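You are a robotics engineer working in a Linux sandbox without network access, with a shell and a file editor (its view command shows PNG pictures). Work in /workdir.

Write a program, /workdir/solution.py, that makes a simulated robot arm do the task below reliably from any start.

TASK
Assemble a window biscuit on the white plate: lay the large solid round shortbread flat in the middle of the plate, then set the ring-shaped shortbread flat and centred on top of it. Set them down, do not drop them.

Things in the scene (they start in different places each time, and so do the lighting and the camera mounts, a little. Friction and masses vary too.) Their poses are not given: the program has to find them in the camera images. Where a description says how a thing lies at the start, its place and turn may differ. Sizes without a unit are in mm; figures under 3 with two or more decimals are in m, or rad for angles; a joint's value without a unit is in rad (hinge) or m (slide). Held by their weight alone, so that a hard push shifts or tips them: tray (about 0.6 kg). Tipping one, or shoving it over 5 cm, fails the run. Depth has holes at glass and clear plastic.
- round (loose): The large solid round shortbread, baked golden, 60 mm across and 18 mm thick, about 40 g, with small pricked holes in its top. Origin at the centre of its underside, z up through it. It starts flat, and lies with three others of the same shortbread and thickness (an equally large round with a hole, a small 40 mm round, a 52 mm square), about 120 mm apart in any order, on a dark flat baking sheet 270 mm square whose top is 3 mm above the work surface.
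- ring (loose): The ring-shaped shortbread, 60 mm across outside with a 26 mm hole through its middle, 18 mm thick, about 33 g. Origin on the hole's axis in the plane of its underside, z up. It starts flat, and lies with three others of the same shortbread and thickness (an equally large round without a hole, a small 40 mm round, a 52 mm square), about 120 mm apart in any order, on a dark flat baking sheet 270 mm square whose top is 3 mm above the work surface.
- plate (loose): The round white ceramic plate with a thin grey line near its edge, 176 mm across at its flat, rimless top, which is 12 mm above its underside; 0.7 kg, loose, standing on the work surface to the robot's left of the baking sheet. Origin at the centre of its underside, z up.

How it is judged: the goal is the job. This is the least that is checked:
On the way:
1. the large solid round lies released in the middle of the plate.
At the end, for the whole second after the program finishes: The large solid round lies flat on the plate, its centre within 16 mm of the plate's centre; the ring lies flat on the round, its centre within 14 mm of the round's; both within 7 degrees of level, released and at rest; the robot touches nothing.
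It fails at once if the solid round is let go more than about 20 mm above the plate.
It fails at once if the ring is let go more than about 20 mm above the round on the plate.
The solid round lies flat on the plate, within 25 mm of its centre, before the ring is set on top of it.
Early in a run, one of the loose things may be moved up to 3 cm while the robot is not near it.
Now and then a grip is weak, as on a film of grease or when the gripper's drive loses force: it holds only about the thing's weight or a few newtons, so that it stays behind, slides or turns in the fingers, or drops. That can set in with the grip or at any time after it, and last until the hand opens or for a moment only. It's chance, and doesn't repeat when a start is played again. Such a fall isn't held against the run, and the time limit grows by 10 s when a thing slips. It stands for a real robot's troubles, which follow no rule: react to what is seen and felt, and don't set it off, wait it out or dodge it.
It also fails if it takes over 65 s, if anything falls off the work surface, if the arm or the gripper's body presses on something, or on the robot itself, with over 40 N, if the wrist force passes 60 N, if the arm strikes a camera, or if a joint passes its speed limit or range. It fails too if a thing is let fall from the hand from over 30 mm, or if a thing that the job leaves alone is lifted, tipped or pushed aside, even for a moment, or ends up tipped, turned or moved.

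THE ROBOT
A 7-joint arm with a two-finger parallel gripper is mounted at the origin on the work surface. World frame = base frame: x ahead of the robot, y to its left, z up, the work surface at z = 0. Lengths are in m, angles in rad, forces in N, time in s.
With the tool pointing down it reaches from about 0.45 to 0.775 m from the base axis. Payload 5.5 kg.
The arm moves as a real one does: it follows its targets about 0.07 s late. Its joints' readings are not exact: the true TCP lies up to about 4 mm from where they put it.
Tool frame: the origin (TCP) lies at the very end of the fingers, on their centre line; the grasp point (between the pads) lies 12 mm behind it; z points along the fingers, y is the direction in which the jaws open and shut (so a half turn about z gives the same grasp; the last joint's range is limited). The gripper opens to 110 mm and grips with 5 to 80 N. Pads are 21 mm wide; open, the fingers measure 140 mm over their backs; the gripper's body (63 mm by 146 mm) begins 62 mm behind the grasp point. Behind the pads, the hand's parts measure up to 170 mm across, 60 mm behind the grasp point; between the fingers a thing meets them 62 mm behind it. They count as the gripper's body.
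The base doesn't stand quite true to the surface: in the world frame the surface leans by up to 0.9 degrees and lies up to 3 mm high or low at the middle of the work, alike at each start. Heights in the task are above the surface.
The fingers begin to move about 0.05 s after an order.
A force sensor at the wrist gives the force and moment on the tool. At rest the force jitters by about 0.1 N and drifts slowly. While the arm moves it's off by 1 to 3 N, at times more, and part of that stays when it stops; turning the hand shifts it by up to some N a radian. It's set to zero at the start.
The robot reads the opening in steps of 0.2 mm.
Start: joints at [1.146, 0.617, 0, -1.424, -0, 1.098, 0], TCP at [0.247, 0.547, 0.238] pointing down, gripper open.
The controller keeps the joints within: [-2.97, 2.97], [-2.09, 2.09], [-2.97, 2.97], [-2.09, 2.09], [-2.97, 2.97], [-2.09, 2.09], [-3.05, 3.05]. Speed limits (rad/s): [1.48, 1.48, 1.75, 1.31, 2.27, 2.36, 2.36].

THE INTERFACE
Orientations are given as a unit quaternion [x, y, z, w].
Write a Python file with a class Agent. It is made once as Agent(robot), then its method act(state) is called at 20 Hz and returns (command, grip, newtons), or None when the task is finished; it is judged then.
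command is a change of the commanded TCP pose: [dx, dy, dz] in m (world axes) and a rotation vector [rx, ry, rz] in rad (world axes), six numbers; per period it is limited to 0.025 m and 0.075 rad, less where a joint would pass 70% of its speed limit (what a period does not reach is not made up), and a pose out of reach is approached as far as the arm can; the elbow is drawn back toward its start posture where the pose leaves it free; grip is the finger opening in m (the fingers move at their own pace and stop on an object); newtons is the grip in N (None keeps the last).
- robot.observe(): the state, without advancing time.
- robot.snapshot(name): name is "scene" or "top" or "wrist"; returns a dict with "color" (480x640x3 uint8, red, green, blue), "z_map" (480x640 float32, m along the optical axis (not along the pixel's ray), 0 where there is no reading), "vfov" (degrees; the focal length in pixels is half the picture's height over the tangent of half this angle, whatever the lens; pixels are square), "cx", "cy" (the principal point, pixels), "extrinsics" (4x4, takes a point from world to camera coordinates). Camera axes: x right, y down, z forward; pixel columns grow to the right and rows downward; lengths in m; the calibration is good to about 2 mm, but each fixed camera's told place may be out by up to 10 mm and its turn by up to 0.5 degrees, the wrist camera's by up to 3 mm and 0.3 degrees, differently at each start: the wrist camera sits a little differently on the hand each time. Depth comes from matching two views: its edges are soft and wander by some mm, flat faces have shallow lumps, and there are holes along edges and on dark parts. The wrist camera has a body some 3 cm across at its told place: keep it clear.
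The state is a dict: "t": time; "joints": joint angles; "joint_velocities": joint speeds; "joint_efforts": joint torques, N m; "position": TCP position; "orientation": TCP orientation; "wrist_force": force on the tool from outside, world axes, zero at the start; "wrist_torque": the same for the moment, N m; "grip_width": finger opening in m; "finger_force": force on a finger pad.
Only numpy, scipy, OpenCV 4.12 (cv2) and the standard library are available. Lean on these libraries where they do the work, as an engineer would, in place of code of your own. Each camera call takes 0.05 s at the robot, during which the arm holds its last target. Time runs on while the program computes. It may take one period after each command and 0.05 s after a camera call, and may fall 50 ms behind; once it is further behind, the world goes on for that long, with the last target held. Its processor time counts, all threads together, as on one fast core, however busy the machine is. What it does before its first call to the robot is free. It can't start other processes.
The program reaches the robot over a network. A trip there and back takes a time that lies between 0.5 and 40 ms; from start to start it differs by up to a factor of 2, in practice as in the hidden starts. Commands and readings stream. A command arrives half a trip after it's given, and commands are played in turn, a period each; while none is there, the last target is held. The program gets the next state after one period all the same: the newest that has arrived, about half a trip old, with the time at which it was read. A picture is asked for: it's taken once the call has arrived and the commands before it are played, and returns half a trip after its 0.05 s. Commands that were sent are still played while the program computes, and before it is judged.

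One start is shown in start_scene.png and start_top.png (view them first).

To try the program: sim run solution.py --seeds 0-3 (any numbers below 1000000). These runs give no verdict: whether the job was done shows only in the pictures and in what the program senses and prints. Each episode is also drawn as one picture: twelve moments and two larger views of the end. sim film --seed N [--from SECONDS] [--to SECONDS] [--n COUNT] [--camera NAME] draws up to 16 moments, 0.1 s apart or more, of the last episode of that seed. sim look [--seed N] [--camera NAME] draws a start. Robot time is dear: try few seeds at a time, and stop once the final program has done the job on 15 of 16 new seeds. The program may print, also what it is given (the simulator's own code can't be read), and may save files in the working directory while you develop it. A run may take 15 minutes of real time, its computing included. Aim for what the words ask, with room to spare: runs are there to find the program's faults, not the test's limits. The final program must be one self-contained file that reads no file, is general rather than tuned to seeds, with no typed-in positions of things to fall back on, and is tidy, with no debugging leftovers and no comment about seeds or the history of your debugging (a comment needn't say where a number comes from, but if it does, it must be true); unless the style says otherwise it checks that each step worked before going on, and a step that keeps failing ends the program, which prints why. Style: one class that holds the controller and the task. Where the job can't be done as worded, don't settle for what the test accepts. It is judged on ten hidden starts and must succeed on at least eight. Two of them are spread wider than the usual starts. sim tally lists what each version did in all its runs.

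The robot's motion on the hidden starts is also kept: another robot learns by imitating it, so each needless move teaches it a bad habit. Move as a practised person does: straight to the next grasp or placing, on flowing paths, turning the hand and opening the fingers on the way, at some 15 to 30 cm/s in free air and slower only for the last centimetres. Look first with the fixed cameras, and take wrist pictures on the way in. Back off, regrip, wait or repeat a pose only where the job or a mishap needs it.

View /workdir/start_scene.png

View /workdir/start_top.png

```bash
cd /workdir; ls -la; sim --help; sim run --help; sim look --help; sim film --help; python3 -V; nproc
```

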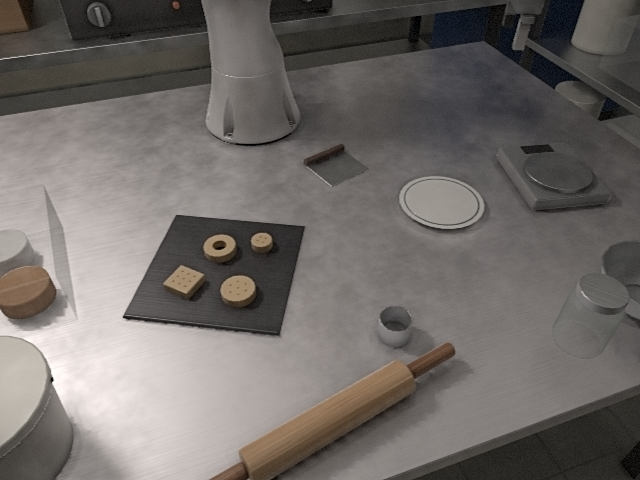

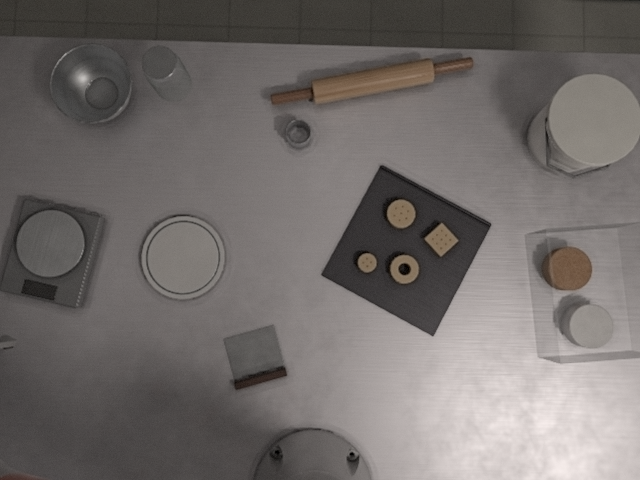

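```text
total 744
drwxr-xr-x  3 agent agent   4096 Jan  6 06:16 .
drwxr-xr-x 23 root  root    4096 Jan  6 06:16 ..
drwxr-xr-x  2 agent agent   4096 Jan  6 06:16 pics
-rw-r--r--  1 agent agent 387318 Jan  1  1970 start_scene.png
-rw-r--r--  1 agent agent 357542 Jan  1  1970 start_top.png
usage: sim [-h] {run,look,film,tally} ...

positional arguments:
  {run,look,film,tally}

options:
  -h, --help            show this help message and exit
usage: sim run [-h] [--seeds SEEDS] [--film] program

positional arguments:
  program

options:
  -h, --help     show this help message and exit
  --seeds SEEDS
  --film
usage: sim look [-h] [--seed SEED] [--camera CAMERA]

options:
  -h, --help       show this help message and exit
  --seed SEED
  --camera CAMERA
usage: sim film [-h] [--seed SEED] [--from START] [--to STOP] [--n N]
                [--camera CAMERA]

options:
  -h, --help       show this help message and exit
  --seed SEED
  --from START
  --to STOP
  --n N
  --camera CAMERA
Python 3.13.15
4
```

```bash
cd /workdir; mkdir -p data; cat > probe.py <<'E'
import numpy as np, pickle, time, os
class Agent:
    def __init__(s, robot):
        s.r=robot
    def act(s, st):
        d={n:s.r.snapshot(n) for n in ("top","scene","wrist")}
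        d['st']=st
        k=len(os.listdir('/workdir/data'))
        pickle.dump(d,open('/workdir/data/p%d.pkl'%k,'wb'))
        np.set_printoptions(precision=4,suppress=True)
        print(st)
        for n in ("top","scene","wrist"): print(n,d[n]['vfov'],d[n]['cx'],d[n]['cy'],'\n',np.linalg.inv(d[n]['extrinsics']))
        return None
E
sim run probe.py --seeds 0-3; ls data pics; for s in 4 5 6 7; do sim look --seed $s --camera top; done
```

```text
seed 0: ran (1.52 s)
  peaks (forces smoothed over 0.04 s; joint_speed as a share of its limit): {'wrist_N': 0.02, 'joint_speed': 0.0}
  printed:
    {'t': 0.0, 'joints': array([ 1.146 ,  0.6173,  0.    , -1.4244,  0.    ,  1.0983,  0.    ]), 'joint_velocities': array([-0.0009, -0.0002, -0.0007,  0.0003,  0.0002,  0.0015,  0.0001]), 'joint_efforts': array([  0.679 , -60.3777,  -0.2821,  24.6648,  -0.6146,   0.0188,
             0.0043]), 'position': array([0.2473, 0.5467, 0.2375]), 'orientation': array([-0.5422,  0.8403,  0.0004,  0.0007]), 'wrist_force': array([0., 0., 0.]), 'wrist_torque': array([-0.0033, -0.0021, -0.0049]), 'finger_force': 0.0, 'grip_width': 0.110424}
    top 46.46736884873898 312.8426524771847 241.92189165290688 
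     [[-0.0102 -0.9951  0.0986  0.4057]
     [-0.9999  0.0097 -0.0063  0.0072]
     [ 0.0054 -0.0987 -0.9951  1.1741]
     [ 0.      0.      0.      1.    ]]
    scene 49.60450045484083 318.9971388303142 237.39198740719107 
     [[ 0.3516  0.6559 -0.668   1.1703]
     [ 0.9361 -0.2414  0.2556 -0.2407]
     [ 0.0064 -0.7152 -0.6989  0.7348]
     [ 0.      0.      0.      1.    ]]
    wrist 59.3819645585036 315.2410902587582 243.0748234297539 
     [[ 0.9109 -0.3955 -0.118   0.2598]
     [-0.4127 -0.8719 -0.2637  0.6223]
     [ 0.0014  0.2889 -0.9574  0.3742]
     [ 0.      0.      0.      1.    ]]
seed 1: ran (1.55 s)
  peaks (forces smoothed over 0.04 s; joint_speed as a share of its limit): {'wrist_N': 0.02, 'joint_speed': 0.0}
  printed:
    {'t': 0.0, 'joints': array([ 1.146 ,  0.6173,  0.    , -1.4244,  0.    ,  1.0983, -0.    ]), 'joint_velocities': array([-0.0008,  0.0001,  0.0009,  0.001 ,  0.0003,  0.0009,  0.0003]), 'joint_efforts': array([  0.6796, -60.373 ,  -0.2799,  24.6704,  -0.6104,   0.0206,
             0.0042]), 'position': array([0.2473, 0.5467, 0.2375]), 'orientation': array([-0.5422,  0.8403,  0.0004,  0.0007]), 'wrist_force': array([0., 0., 0.]), 'wrist_torque': array([ 0.0048, -0.0111,  0.0033]), 'finger_force': 0.0, 'grip_width': 0.110424}
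    top 46.46736884873898 312.8426524771847 241.92189165290688 
     [[-0.0203 -0.994   0.1076  0.3821]
     [-0.9998  0.0202 -0.0015  0.019 ]
     [-0.0007 -0.1076 -0.9942  1.1923]
     [ 0.      0.      0.      1.    ]]
    scene 49.60450045484083 318.9971388303142 237.39198740719107 
     [[ 0.3817  0.6281 -0.678   1.1757]
     [ 0.9242 -0.2526  0.2863 -0.2633]
     [ 0.0086 -0.736  -0.6769  0.6943]
     [ 0.      0.      0.      1.    ]]
    wrist 59.3819645585036 315.2410902587582 243.0748234297539 
     [[ 0.9109 -0.3955 -0.118   0.2598]
     [-0.4127 -0.8719 -0.2637  0.6223]
     [ 0.0014  0.2889 -0.9574  0.3742]
     [ 0.      0.      0.      1.    ]]
seed 2: ran (1.51 s)
  peaks (forces smoothed over 0.04 s; joint_speed as a share of its limit): {'wrist_N': 0.02, 'joint_speed': 0.0}
  printed:
    {'t': 0.0, 'joints': array([ 1.146 ,  0.6173,  0.    , -1.4244, -0.    ,  1.0983,  0.    ]), 'joint_velocities': array([ 0.0004,  0.0004,  0.0005, -0.0004,  0.0002,  0.0004,  0.    ]), 'joint_efforts': array([  0.6789, -60.3773,  -0.2868,  24.6648,  -0.6133,   0.0191,
            -0.0007]), 'position': array([0.2473, 0.5467, 0.2375]), 'orientation': array([-0.5422,  0.8403,  0.0004,  0.0007]), 'wrist_force': array([0., 0., 0.]), 'wrist_torque': array([ 0.0012,  0.0064, -0.0035]), 'finger_force': 0.0, 'grip_width': 0.110424}
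    top 46.46736884873898 312.8426524771847 241.92189165290688 
     [[ 0.0112 -0.9944  0.1049  0.3968]
     [-0.9995 -0.0142 -0.0276  0.0336]
     [ 0.0289 -0.1045 -0.9941  1.2037]
     [ 0.      0.      0.      1.    ]]
    scene 49.60450045484083 318.9971388303142 237.39198740719107 
     [[ 0.3416  0.6506 -0.6783  1.188 ]
     [ 0.9397 -0.2478  0.2356 -0.23  ]
     [-0.0148 -0.7179 -0.696   0.7158]
     [ 0.      0.      0.      1.    ]]
    wrist 59.3819645585036 315.2410902587582 243.0748234297539 
     [[ 0.9109 -0.3955 -0.118   0.2598]
     [-0.4127 -0.8719 -0.2637  0.6223]
     [ 0.0014  0.2889 -0.9574  0.3742]
     [ 0.      0.      0.      1.    ]]
seed 3: ran (1.52 s)
  peaks (forces smoothed over 0.04 s; joint_speed as a share of its limit): {'wrist_N': 0.02, 'joint_speed': 0.0}
  printed:
    {'t': 0.0, 'joints': array([ 1.146 ,  0.6173, -0.    , -1.4244,  0.    ,  1.0983,  0.    ]), 'joint_velocities': array([ 0.    ,  0.0006, -0.0002, -0.0002, -0.0002, -0.0003, -0.0001]), 'joint_efforts': array([  0.6836, -60.3753,  -0.2844,  24.6605,  -0.6134,   0.0218,
             0.0052]), 'position': array([0.2473, 0.5467, 0.2375]), 'orientation': array([-0.5422,  0.8403,  0.0004,  0.0007]), 'wrist_force': array([0., 0., 0.]), 'wrist_torque': array([-0.0032, -0.0045, -0.0069]), 'finger_force': 0.0, 'grip_width': 0.110424}
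    top 46.46736884873898 312.8426524771847 241.92189165290688 
     [[ 0.0236 -0.997   0.0737  0.4104]
     [-0.9997 -0.0233  0.0042  0.0178]
     [-0.0024 -0.0738 -0.9973  1.2018]
     [ 0.      0.      0.      1.    ]]
    scene 49.60450045484083 318.9971388303142 237.39198740719107 
     [[ 0.3498  0.6522 -0.6725  1.1891]
     [ 0.9368 -0.248   0.2468 -0.2459]
     [-0.0058 -0.7164 -0.6977  0.7184]
     [ 0.      0.      0.      1.    ]]
    wrist 59.3819645585036 315.2410902587582 243.0748234297539 
     [[ 0.9109 -0.3955 -0.118   0.2598]
     [-0.4127 -0.8719 -0.2637  0.6223]
     [ 0.0014  0.2889 -0.9574  0.3742]
     [ 0.      0.      0.      1.    ]]
4 run
data:
p0.pkl
p1.pkl
p2.pkl
p3.pkl

pics:
picture: /workdir/pics/look_1.png
picture: /workdir/pics/look_2.png
picture: /workdir/pics/look_3.png
picture: /workdir/pics/look_4.png
```

```bash
cd /workdir; for s in 8 9 10 11 12 13 14 15; do sim look --seed $s --camera top; done; cat > v.py <<'E'
import cv2,numpy as np,pickle
ims=[cv2.imread('pics/look_%d.png'%i) for i in range(1,13)]
print(ims[0].shape)
ims=[cv2.resize(i,(640,480)) for i in ims]
cv2.imwrite('a.png',np.vstack([np.hstack(ims[i:i+3]) for i in (0,3,6,9)]))
rows=[]
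for k in range(4):
    d=pickle.load(open('data/p%d.pkl'%k,'rb'))
    rows.append(np.hstack([d[n]['color'][:,:,::-1] for n in ('top','scene','wrist')]))
cv2.imwrite('b.png',np.vstack(rows))
def pts(s):
    z=s['z_map'];f=240/np.tan(np.radians(s['vfov'])/2)
    v,u=np.mgrid[:480,:640]
    P=np.stack([(u-s['cx'])/f*z,(v-s['cy'])/f*z,z],-1)
    T=np.linalg.inv(s['extrinsics']);return P@T[:3,:3].T+T[:3,3]
rows=[]
for k in range(2):
    d=pickle.load(open('data/p%d.pkl'%k,'rb'));r=[]
    for n in ('top','scene','wrist'):
        h=pts(d[n])[...,2];im=cv2.applyColorMap(np.clip((h+.02)/.06*255,0,255).astype('u1'),cv2.COLORMAP_TURBO);im[d[n]['z_map']==0]=0;r.append(im)
    rows.append(np.hstack(r))
cv2.imwrite('c.png',np.vstack(rows))
E
python3 v.py
```

View /workdir/a.png

View /workdir/b.png

View /workdir/c.png

```text
picture: /workdir/pics/look_5.png
picture: /workdir/pics/look_6.png
picture: /workdir/pics/look_7.png
picture: /workdir/pics/look_8.png
picture: /workdir/pics/look_9.png
picture: /workdir/pics/look_10.png
picture: /workdir/pics/look_11.png
picture: /workdir/pics/look_12.png
(480, 640, 3)
```

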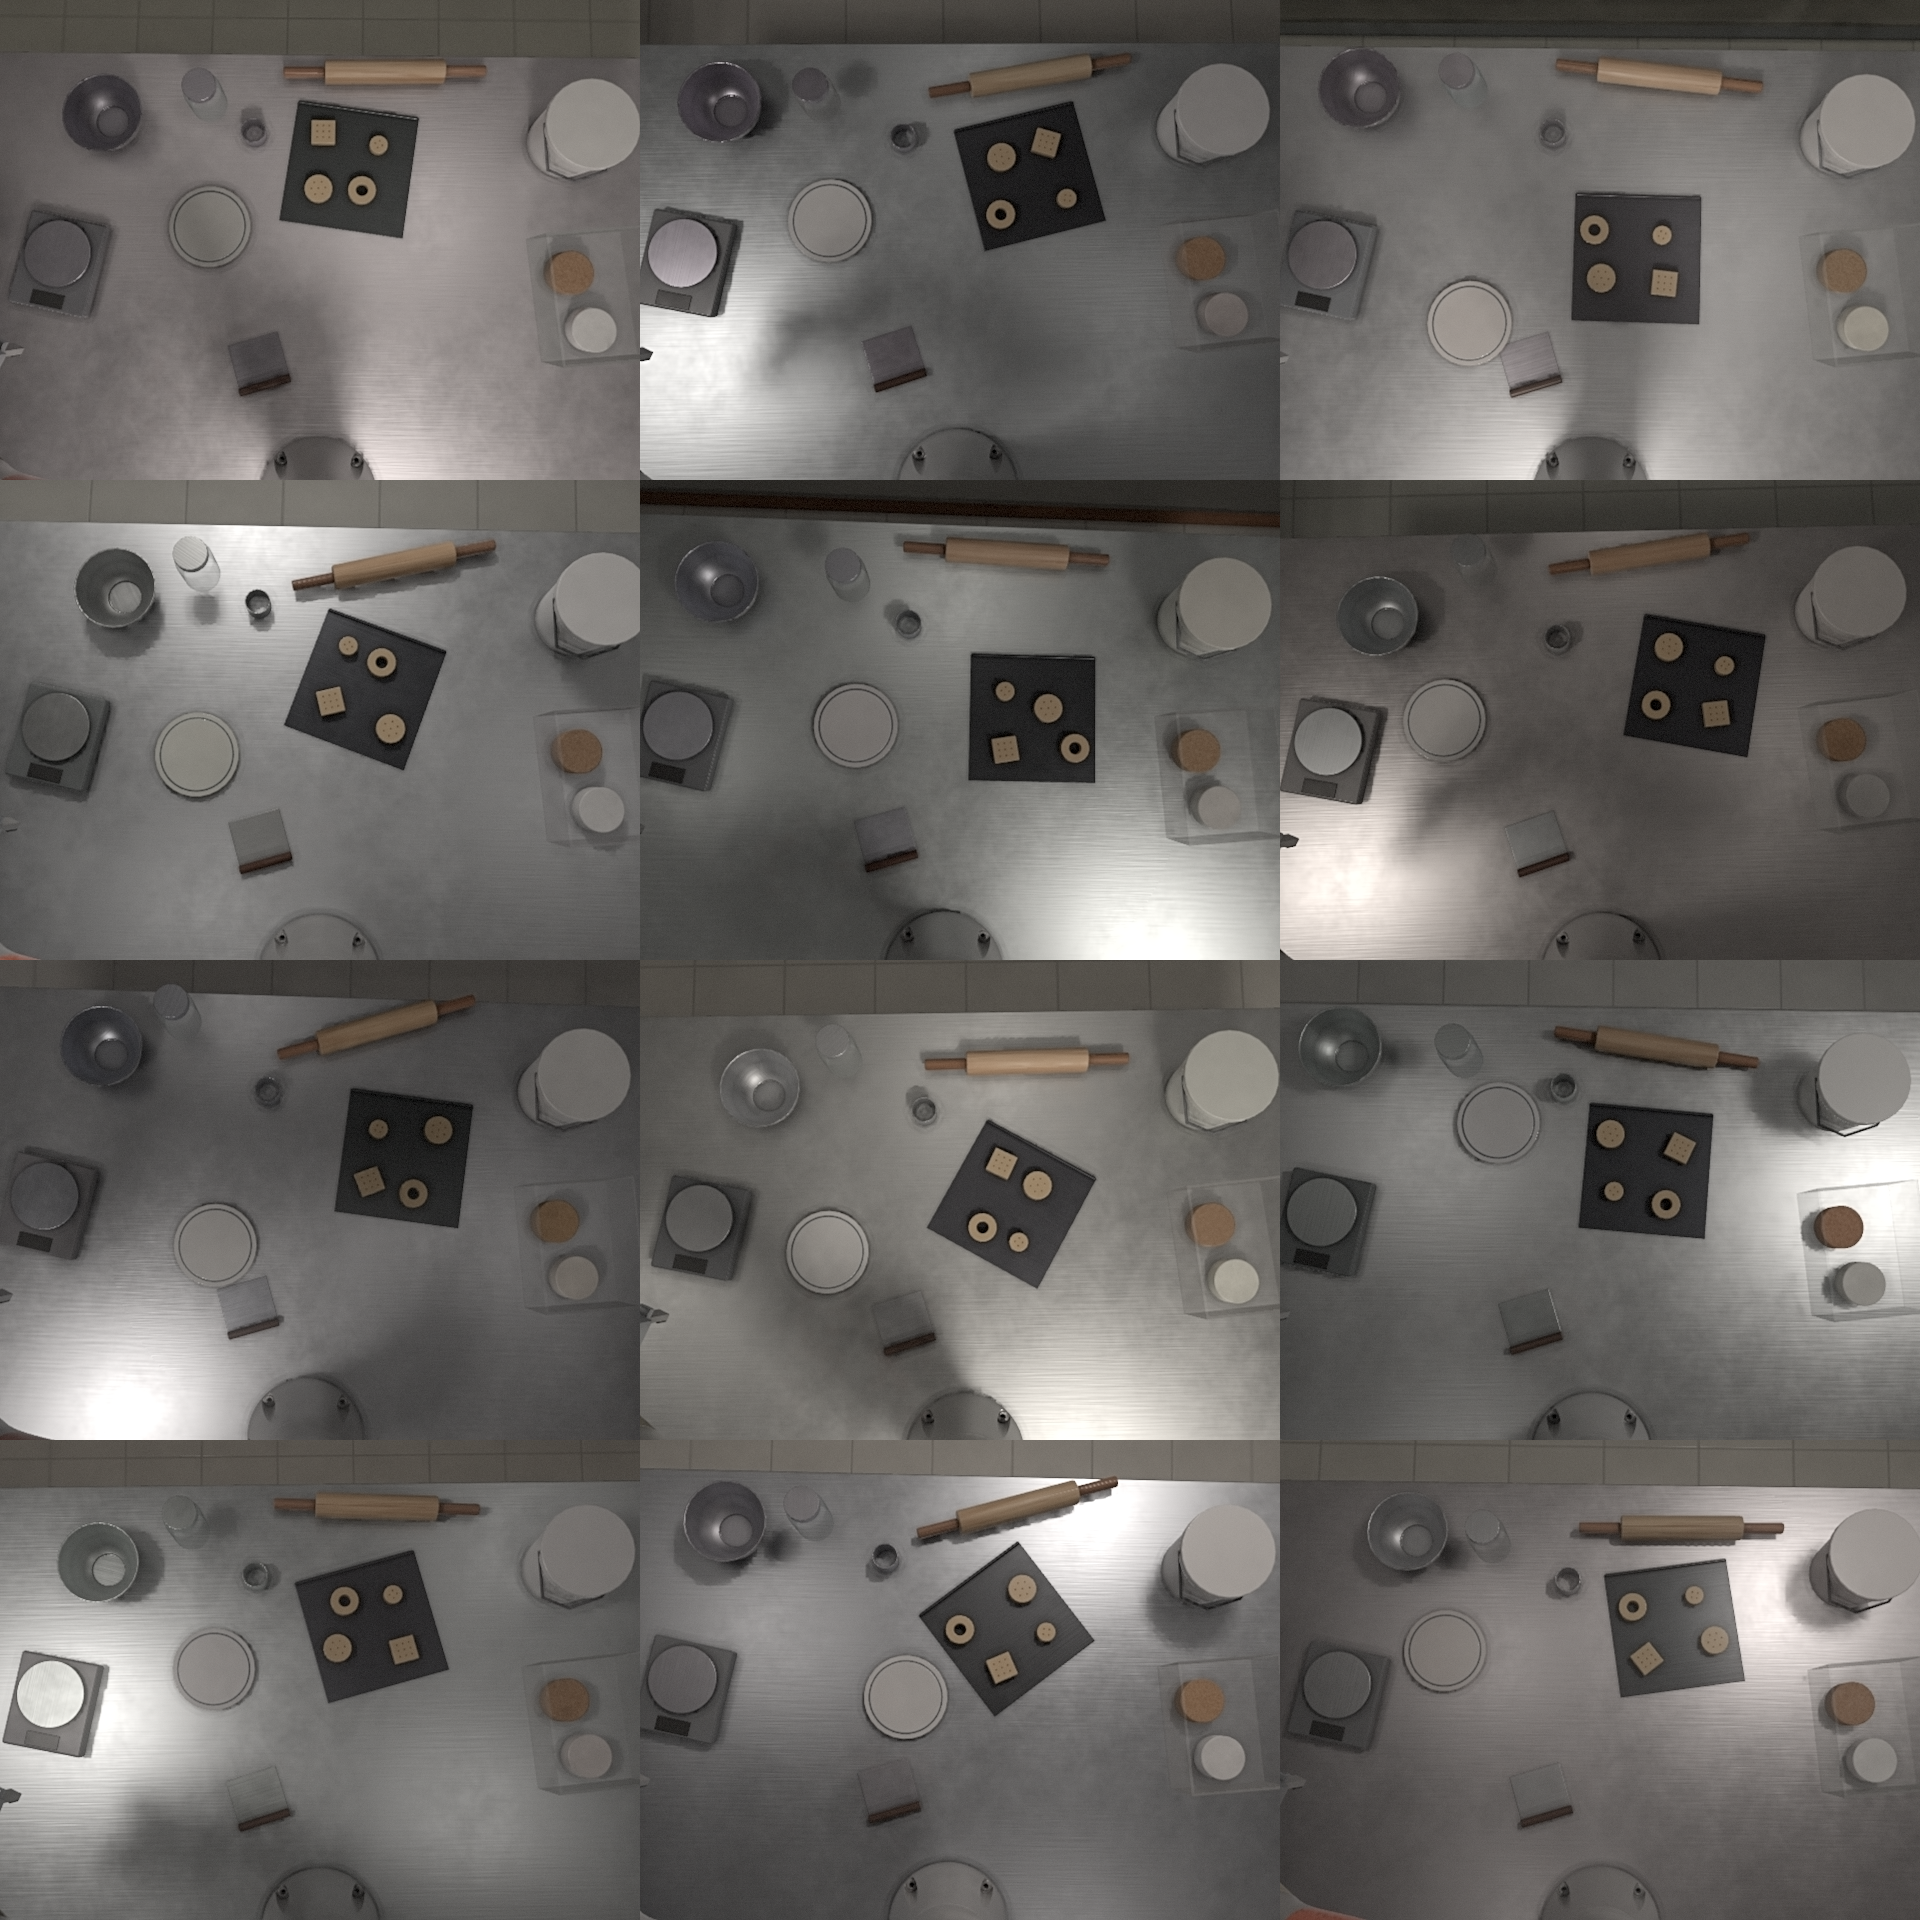

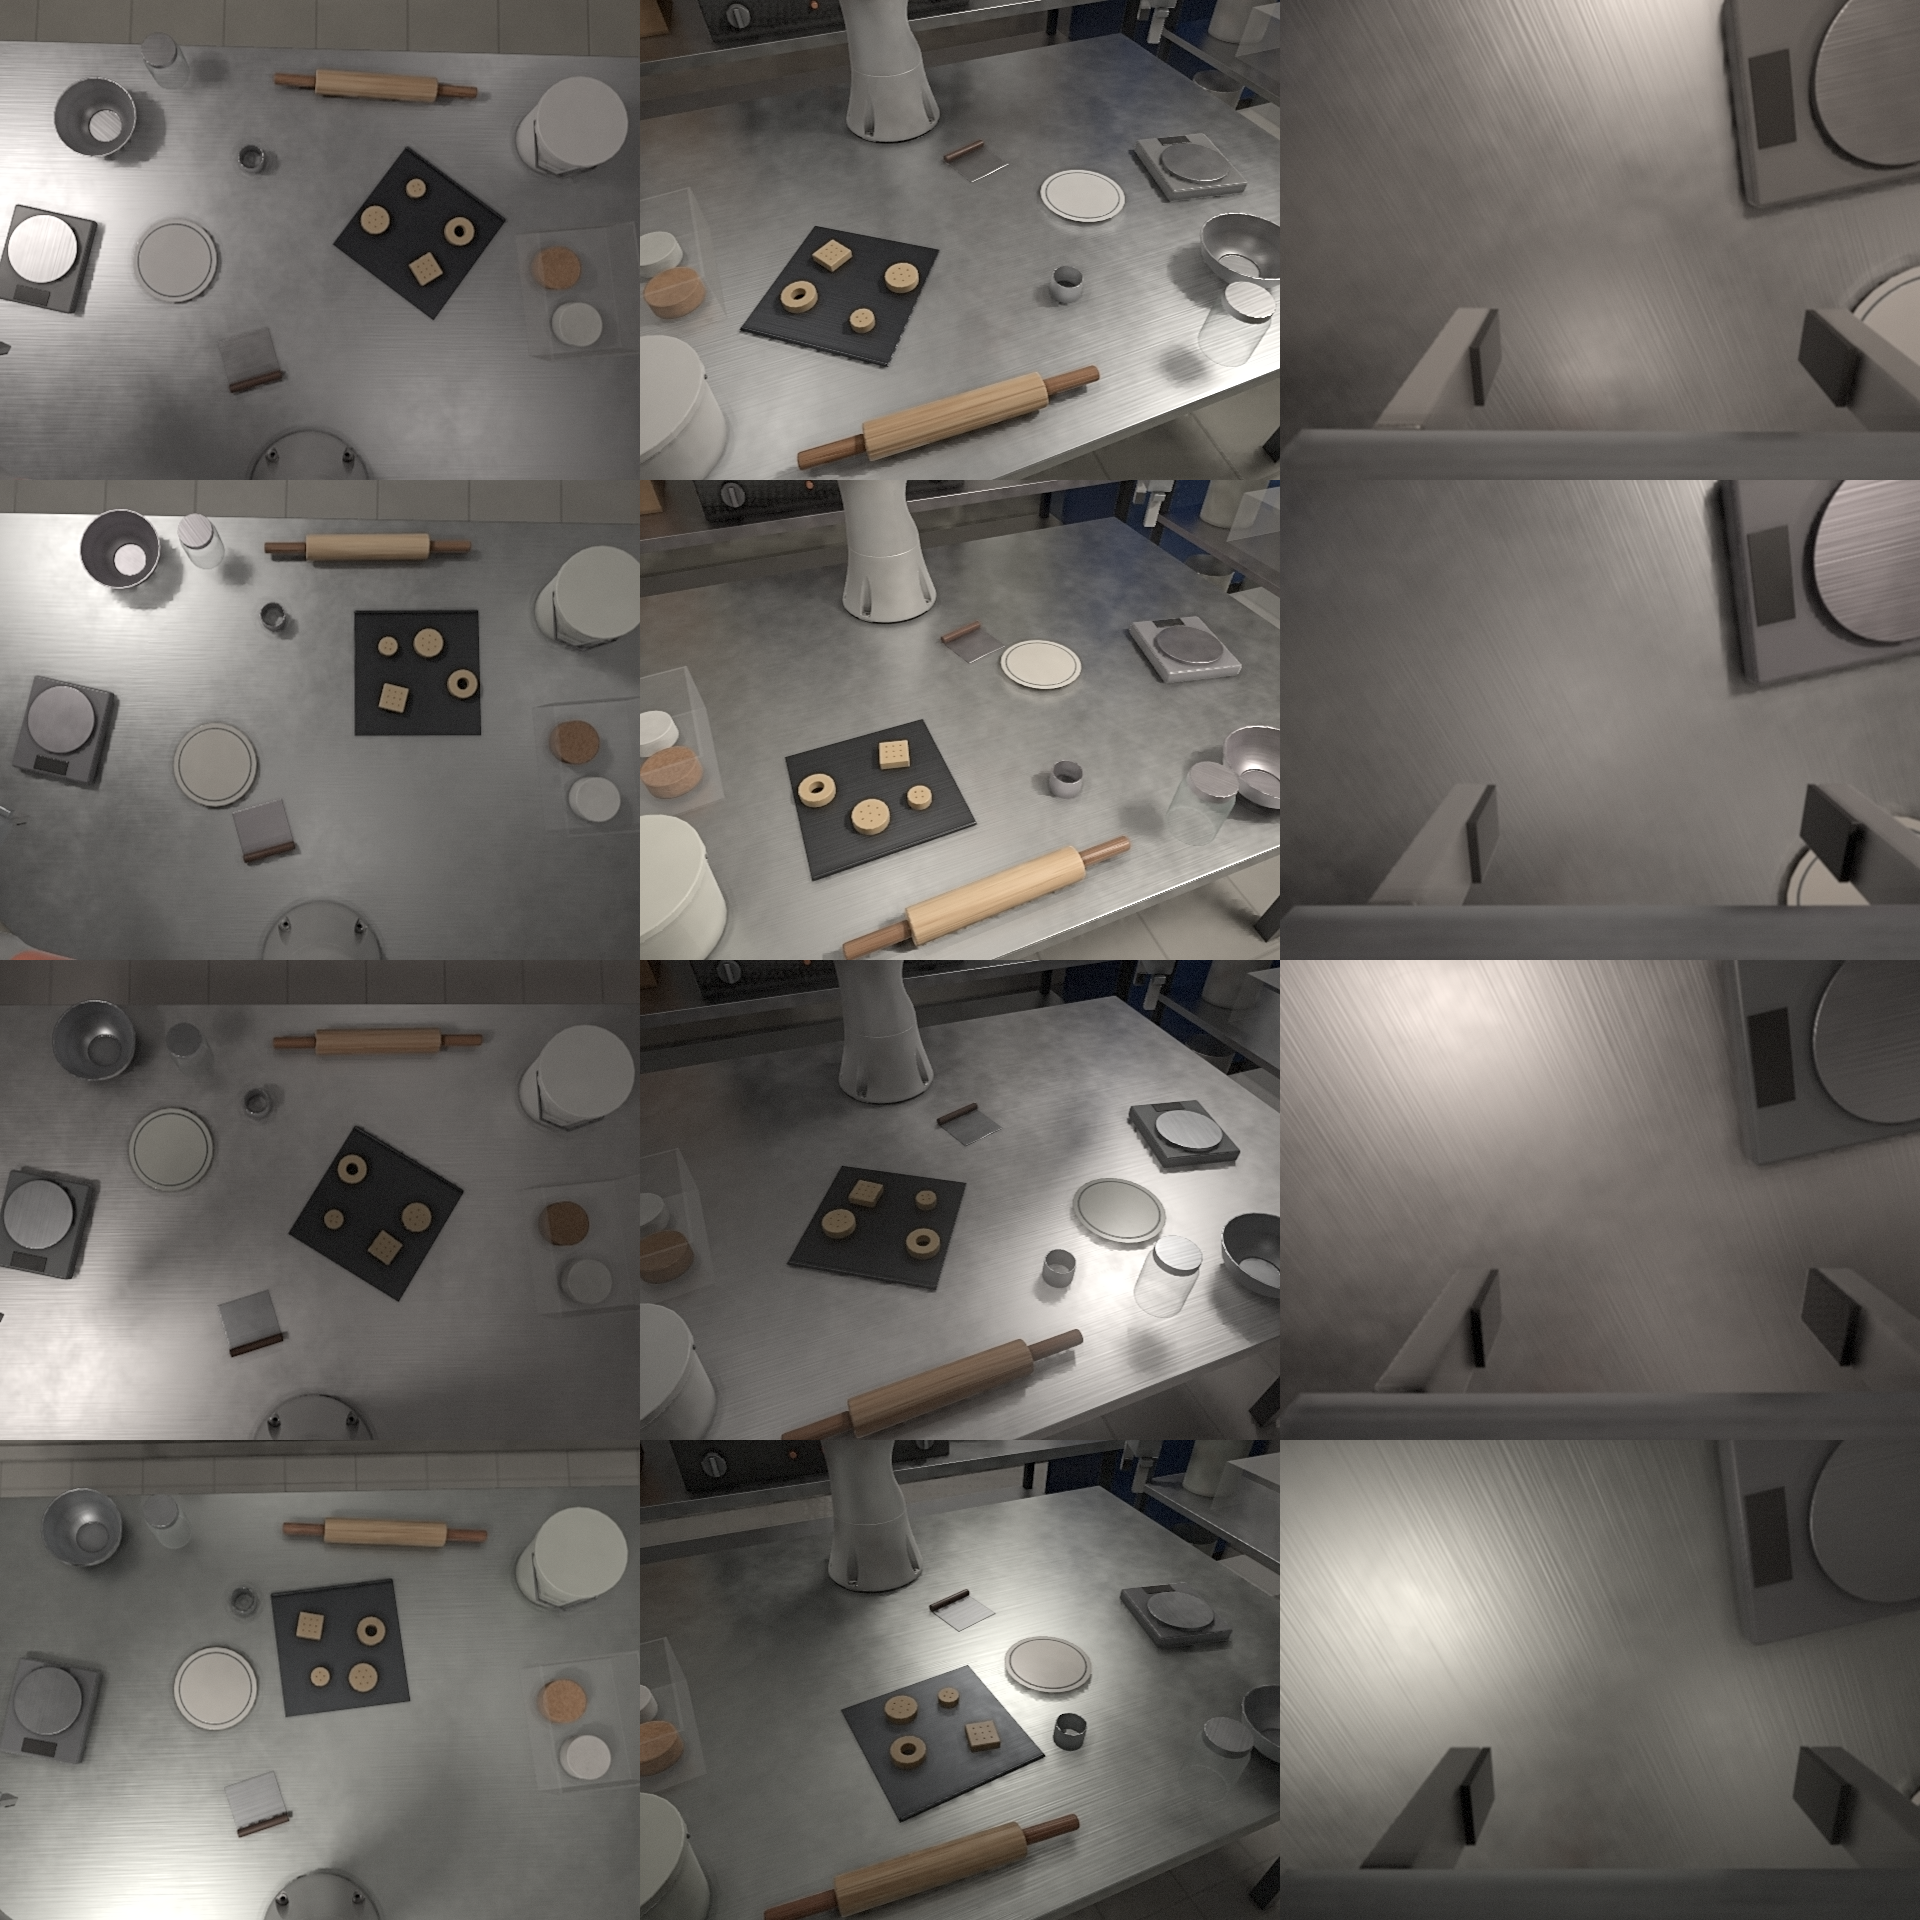

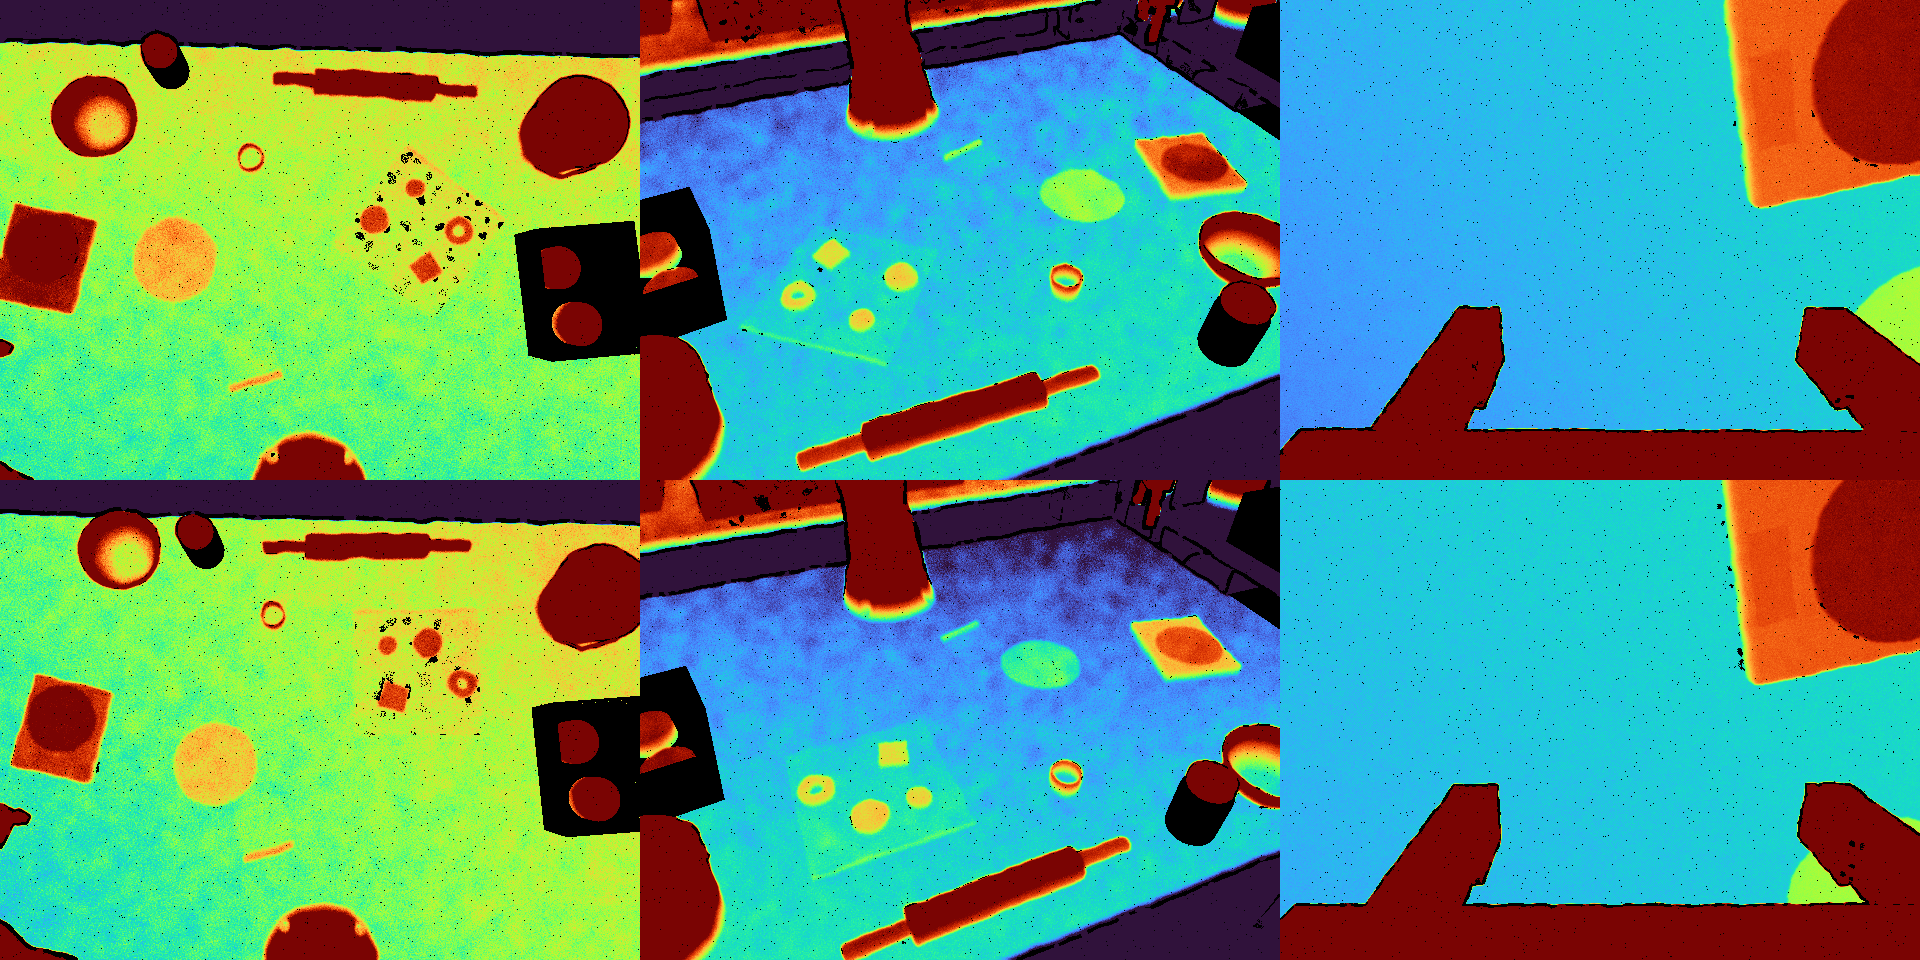

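```bash
cd /workdir; cat > v2.py <<'E'
import cv2,numpy as np,pickle
from scipy.spatial.transform import Rotation as R
np.set_printoptions(precision=4,suppress=True)
def pts(s):
    z=s['z_map'];f=240/np.tan(np.radians(s['vfov'])/2)
    v,u=np.mgrid[:480,:640]
    P=np.stack([(u-s['cx'])/f*z,(v-s['cy'])/f*z,z],-1)
    T=np.linalg.inv(s['extrinsics']);return P@T[:3,:3].T+T[:3,3]
rows=[]
for k in range(4):
    d=pickle.load(open('data/p%d.pkl'%k,'rb'));s=d['top'];P=pts(s);ok=s['z_map']>0
    Q=P[ok][::20];m=abs(Q[:,2])<.03
    for t in (.01,.005,.004):
        A=np.c_[Q[:,:2],np.ones(len(Q))];c=np.linalg.lstsq(A[m],Q[m,2],rcond=None)[0];m=abs(A@c-Q[:,2])<t
    h=P[...,2]-(P[...,:2]@c[:2]+c[2]);h[~ok]=0
    print(c,(A@c-Q[:,2])[m].std())
    n,l,st,ce=cv2.connectedComponentsWithStats((h>.007).astype('u1'))
    for i in range(1,n):
        if st[i,4]>100:
            col=np.median(s['color'][l==i],0)
            print('  ',st[i,4],P[l==i].mean(0)[:2],np.percentile(h[l==i],[50,95]),col,round((col[0]-col[2])/col.sum(),3))
    col=cv2.blur(s['color'].astype('f4'),(3,3));ch=(col[...,0]-col[...,2])/(col.sum(-1)+30)
    rows.append(cv2.applyColorMap(np.clip(ch*1000,0,255).astype('u1'),cv2.COLORMAP_TURBO))
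    st=d['st'];Rm=R.from_quat(st['orientation']).as_matrix();T=np.linalg.inv(d['wrist']['extrinsics'])
    print('cam',Rm.T@(T[:3,3]-st['position']))
    W=(pts(d['wrist'])-st['position'])@Rm
    m=(d['wrist']['z_map']>0)&(W[...,2]<.02)&(W[...,2]>-.02)
    for sg in (1,-1):
        F=W[m&(W[...,1]*sg>0)];print('finger',np.percentile(F,[1,50,99],axis=0).T.ravel())
cv2.imwrite('a.png',np.vstack([np.hstack(rows[:2]),np.hstack(rows[2:])]))
E
python3 v2.py
```

View /workdir/a.png

```text
[ 0.0136 -0.0025  0.003 ] 0.001982378103225992
   957 [0.8883 0.3152] [0.1184 0.1221] [104. 101.  99.] 0.016
   4441 [ 0.8592 -0.1251] [0.0406 0.0527] [110.  92.  75.] 0.126
   4899 [0.7819 0.4687] [0.0317 0.0633] [81. 78. 78.] 0.013
   8447 [ 0.7457 -0.5107] [0.1434 0.1478] [128. 123. 119.] 0.024
   352 [0.701  0.1371] [0.0164 0.0267] [87. 85. 84.] 0.012
   318 [ 0.6409 -0.2162] [0.0182 0.0232] [129. 110.  89.] 0.122
   8288 [0.4788 0.5522] [0.0343 0.0426] [146. 141. 137.] 0.021
   699 [ 0.5706 -0.1291] [0.0193 0.0238] [131. 111.  88.] 0.13
   637 [ 0.55 -0.31] [0.018  0.0236] [126. 108.  87.] 0.121
   5284 [0.4806 0.2923] [0.0122 0.0163] [149. 143. 139.] 0.023
   1403 [ 0.4725 -0.5143] [0.0425 0.0464] [98. 76. 59.] 0.167
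   725 [ 0.4694 -0.2383] [0.0201 0.0254] [125. 106.  84.] 0.13
   1783 [ 0.3567 -0.548 ] [0.0417 0.0458] [116. 112. 107.] 0.027
   163 [0.3061 0.5466] [0.239  0.2684] [91. 88. 86.] 0.019
   463 [0.2314 0.1161] [0.0146 0.0203] [53. 42. 37.] 0.121
   4140 [0.0919 0.0065] [0.0699 0.1729] [90. 87. 85.] 0.019
   232 [0.2098 0.3375] [0.6369 0.6519] [100.  97.  95.] 0.017
cam [-0.0742  0.0198 -0.1366]
finger [-0.0091 -0.0077  0.0307  0.054   0.0572  0.0853 -0.0198 -0.0108  0.0167]
finger [-0.0088 -0.0032  0.0285 -0.0845 -0.056  -0.0548 -0.0198 -0.0106  0.0124]
[ 0.0094 -0.0096  0.0044] 0.0019686946717596635
   4421 [0.8573 0.4482] [0.0319 0.0628] [75. 70. 71.] 0.019
   980 [0.8625 0.265 ] [0.1192 0.1229] [183. 176. 175.] 0.015
   4466 [ 0.8706 -0.0808] [0.0403 0.0529] [122. 105.  86.] 0.115
   8488 [ 0.7414 -0.5084] [0.1431 0.1472] [131. 128. 121.] 0.026
   403 [0.7252 0.115 ] [0.0169 0.0298] [75. 73. 72.] 0.014
   735 [ 0.6709 -0.2163] [0.0196 0.0243] [132. 114.  91.] 0.122
   326 [ 0.6645 -0.1309] [0.0176 0.0227] [132. 115.  92.] 0.118
   675 [ 0.5865 -0.2898] [0.0181 0.0238] [129. 113.  91.] 0.114
   7992 [0.4703 0.5472] [0.033  0.0423] [101.  98.  97.] 0.014
   736 [ 0.5536 -0.1455] [0.0191 0.0237] [131.5 114.   91. ] 0.12
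   1493 [ 0.468  -0.5193] [0.0427 0.0465] [91. 71. 56.] 0.161
   5244 [0.4051 0.228 ] [0.0126 0.0169] [140. 135. 128.] 0.03
   1841 [ 0.3527 -0.5538] [0.0425 0.0469] [126. 123. 118.] 0.022
   601 [0.3046 0.5252] [0.2973 0.3407] [87. 86. 85.] 0.008
   444 [0.2246 0.1108] [0.0144 0.0204] [61. 49. 43.] 0.118
   5214 [ 0.083  -0.0012] [0.0812 0.2503] [102. 100.  97.] 0.017
   946 [0.2208 0.3053] [0.6497 0.6696] [111. 100.  96.] 0.049
cam [-0.0742  0.0198 -0.1366]
finger [-0.0115 -0.01    0.0267  0.0543  0.057   0.0878 -0.0198 -0.0117  0.0132]
finger [-0.0113 -0.0055  0.0267 -0.0786 -0.0557 -0.0546 -0.0198 -0.0111  0.0161]
[ 0.0094 -0.0019 -0.0029] 0.0019524094418364652
   4576 [0.8679 0.4613] [0.0328 0.0623] [59. 58. 58.] 0.006
   1110 [0.8322 0.2498] [0.1187 0.1228] [63. 61. 60.] 0.016
   9073 [ 0.7445 -0.5105] [0.1441 0.1482] [102.  99.  95.] 0.024
   4628 [ 0.8568 -0.1376] [0.04   0.0526] [84. 68. 56.] 0.135
   384 [0.7325 0.1184] [0.0179 0.0283] [64.  62.  60.5] 0.019
   5043 [0.6349 0.2983] [0.0116 0.0156] [111. 108. 102.] 0.028
   624 [ 0.5916 -0.0812] [0.0173 0.0222] [92. 80. 64.] 0.119
   8199 [0.482 0.553] [0.0334 0.0426] [85. 83. 82.] 0.012
   741 [ 0.487  -0.2114] [0.0197 0.0244] [82. 70. 55.] 0.13
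   1519 [ 0.4708 -0.5143] [0.0426 0.0464] [58. 45. 34.] 0.175
   328 [ 0.4856 -0.0416] [0.0175 0.0229] [80. 69. 54.] 0.128
   735 [ 0.4259 -0.1472] [0.0193 0.0238] [76. 65. 52.] 0.124
   1903 [ 0.3545 -0.5481] [0.042  0.0464] [80. 77. 74.] 0.026
   455 [0.2307 0.1209] [0.0142 0.0199] [43. 32. 27.] 0.157
   3805 [0.0941 0.0048] [0.0605 0.1477] [82. 79. 76.] 0.025
cam [-0.0742  0.0198 -0.1366]
finger [-0.0098 -0.0084  0.0354  0.0533  0.057   0.089  -0.0198 -0.0116  0.0152]
finger [-0.0097 -0.0041  0.0283 -0.0815 -0.0563 -0.0551 -0.0199 -0.011   0.0126]
[ 0.008   0.0029 -0.006 ] 0.00196975032437469
   4386 [0.8536 0.5109] [0.0304 0.0614] [75. 76. 75.] 0.0
   996 [0.8509 0.3161] [0.1182 0.1222] [94. 93. 91.] 0.011
   8400 [ 0.7318 -0.4973] [0.1432 0.1474] [139. 138. 128.] 0.027
   4358 [ 0.8284 -0.1438] [0.0409 0.0528] [113.  95.  76.] 0.13
   347 [0.6913 0.1658] [0.0174 0.0278] [78. 78. 75.] 0.013
   679 [0.6302 0.0221] [0.02   0.0246] [126. 108.  87.] 0.121
   670 [ 0.6184 -0.1087] [0.0181 0.0237] [120. 104.  85.] 0.113
   5074 [0.5028 0.226 ] [0.012  0.0162] [166. 161. 152.] 0.029
   8227 [0.4595 0.5662] [0.0331 0.0427] [93. 92. 90.] 0.011
   727 [ 0.5172 -0.0883] [0.0194 0.024 ] [135. 117.  94.] 0.118
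   302 [0.5229 0.0036] [0.0193 0.0253] [147. 127. 103.] 0.117
   1463 [ 0.4586 -0.5026] [0.0428 0.0468] [128. 100.  78.] 0.163
   1820 [ 0.3429 -0.5377] [0.042  0.0462] [148. 143. 137.] 0.026
   192 [0.2982 0.5416] [0.2603 0.2876] [109. 108. 104.] 0.016
   490 [0.2149 0.1291] [0.0143 0.0198] [75. 64. 57.] 0.092
   3918 [0.0772 0.011 ] [0.0617 0.1575] [104. 102.  98.] 0.02
cam [-0.0742  0.0198 -0.1366]
finger [-0.0102 -0.0086  0.0319  0.0563  0.0591  0.0808 -0.0198 -0.0112  0.0155]
finger [-0.0103 -0.0047  0.0291 -0.0831 -0.0534 -0.0522 -0.0198 -0.011   0.0126]
```

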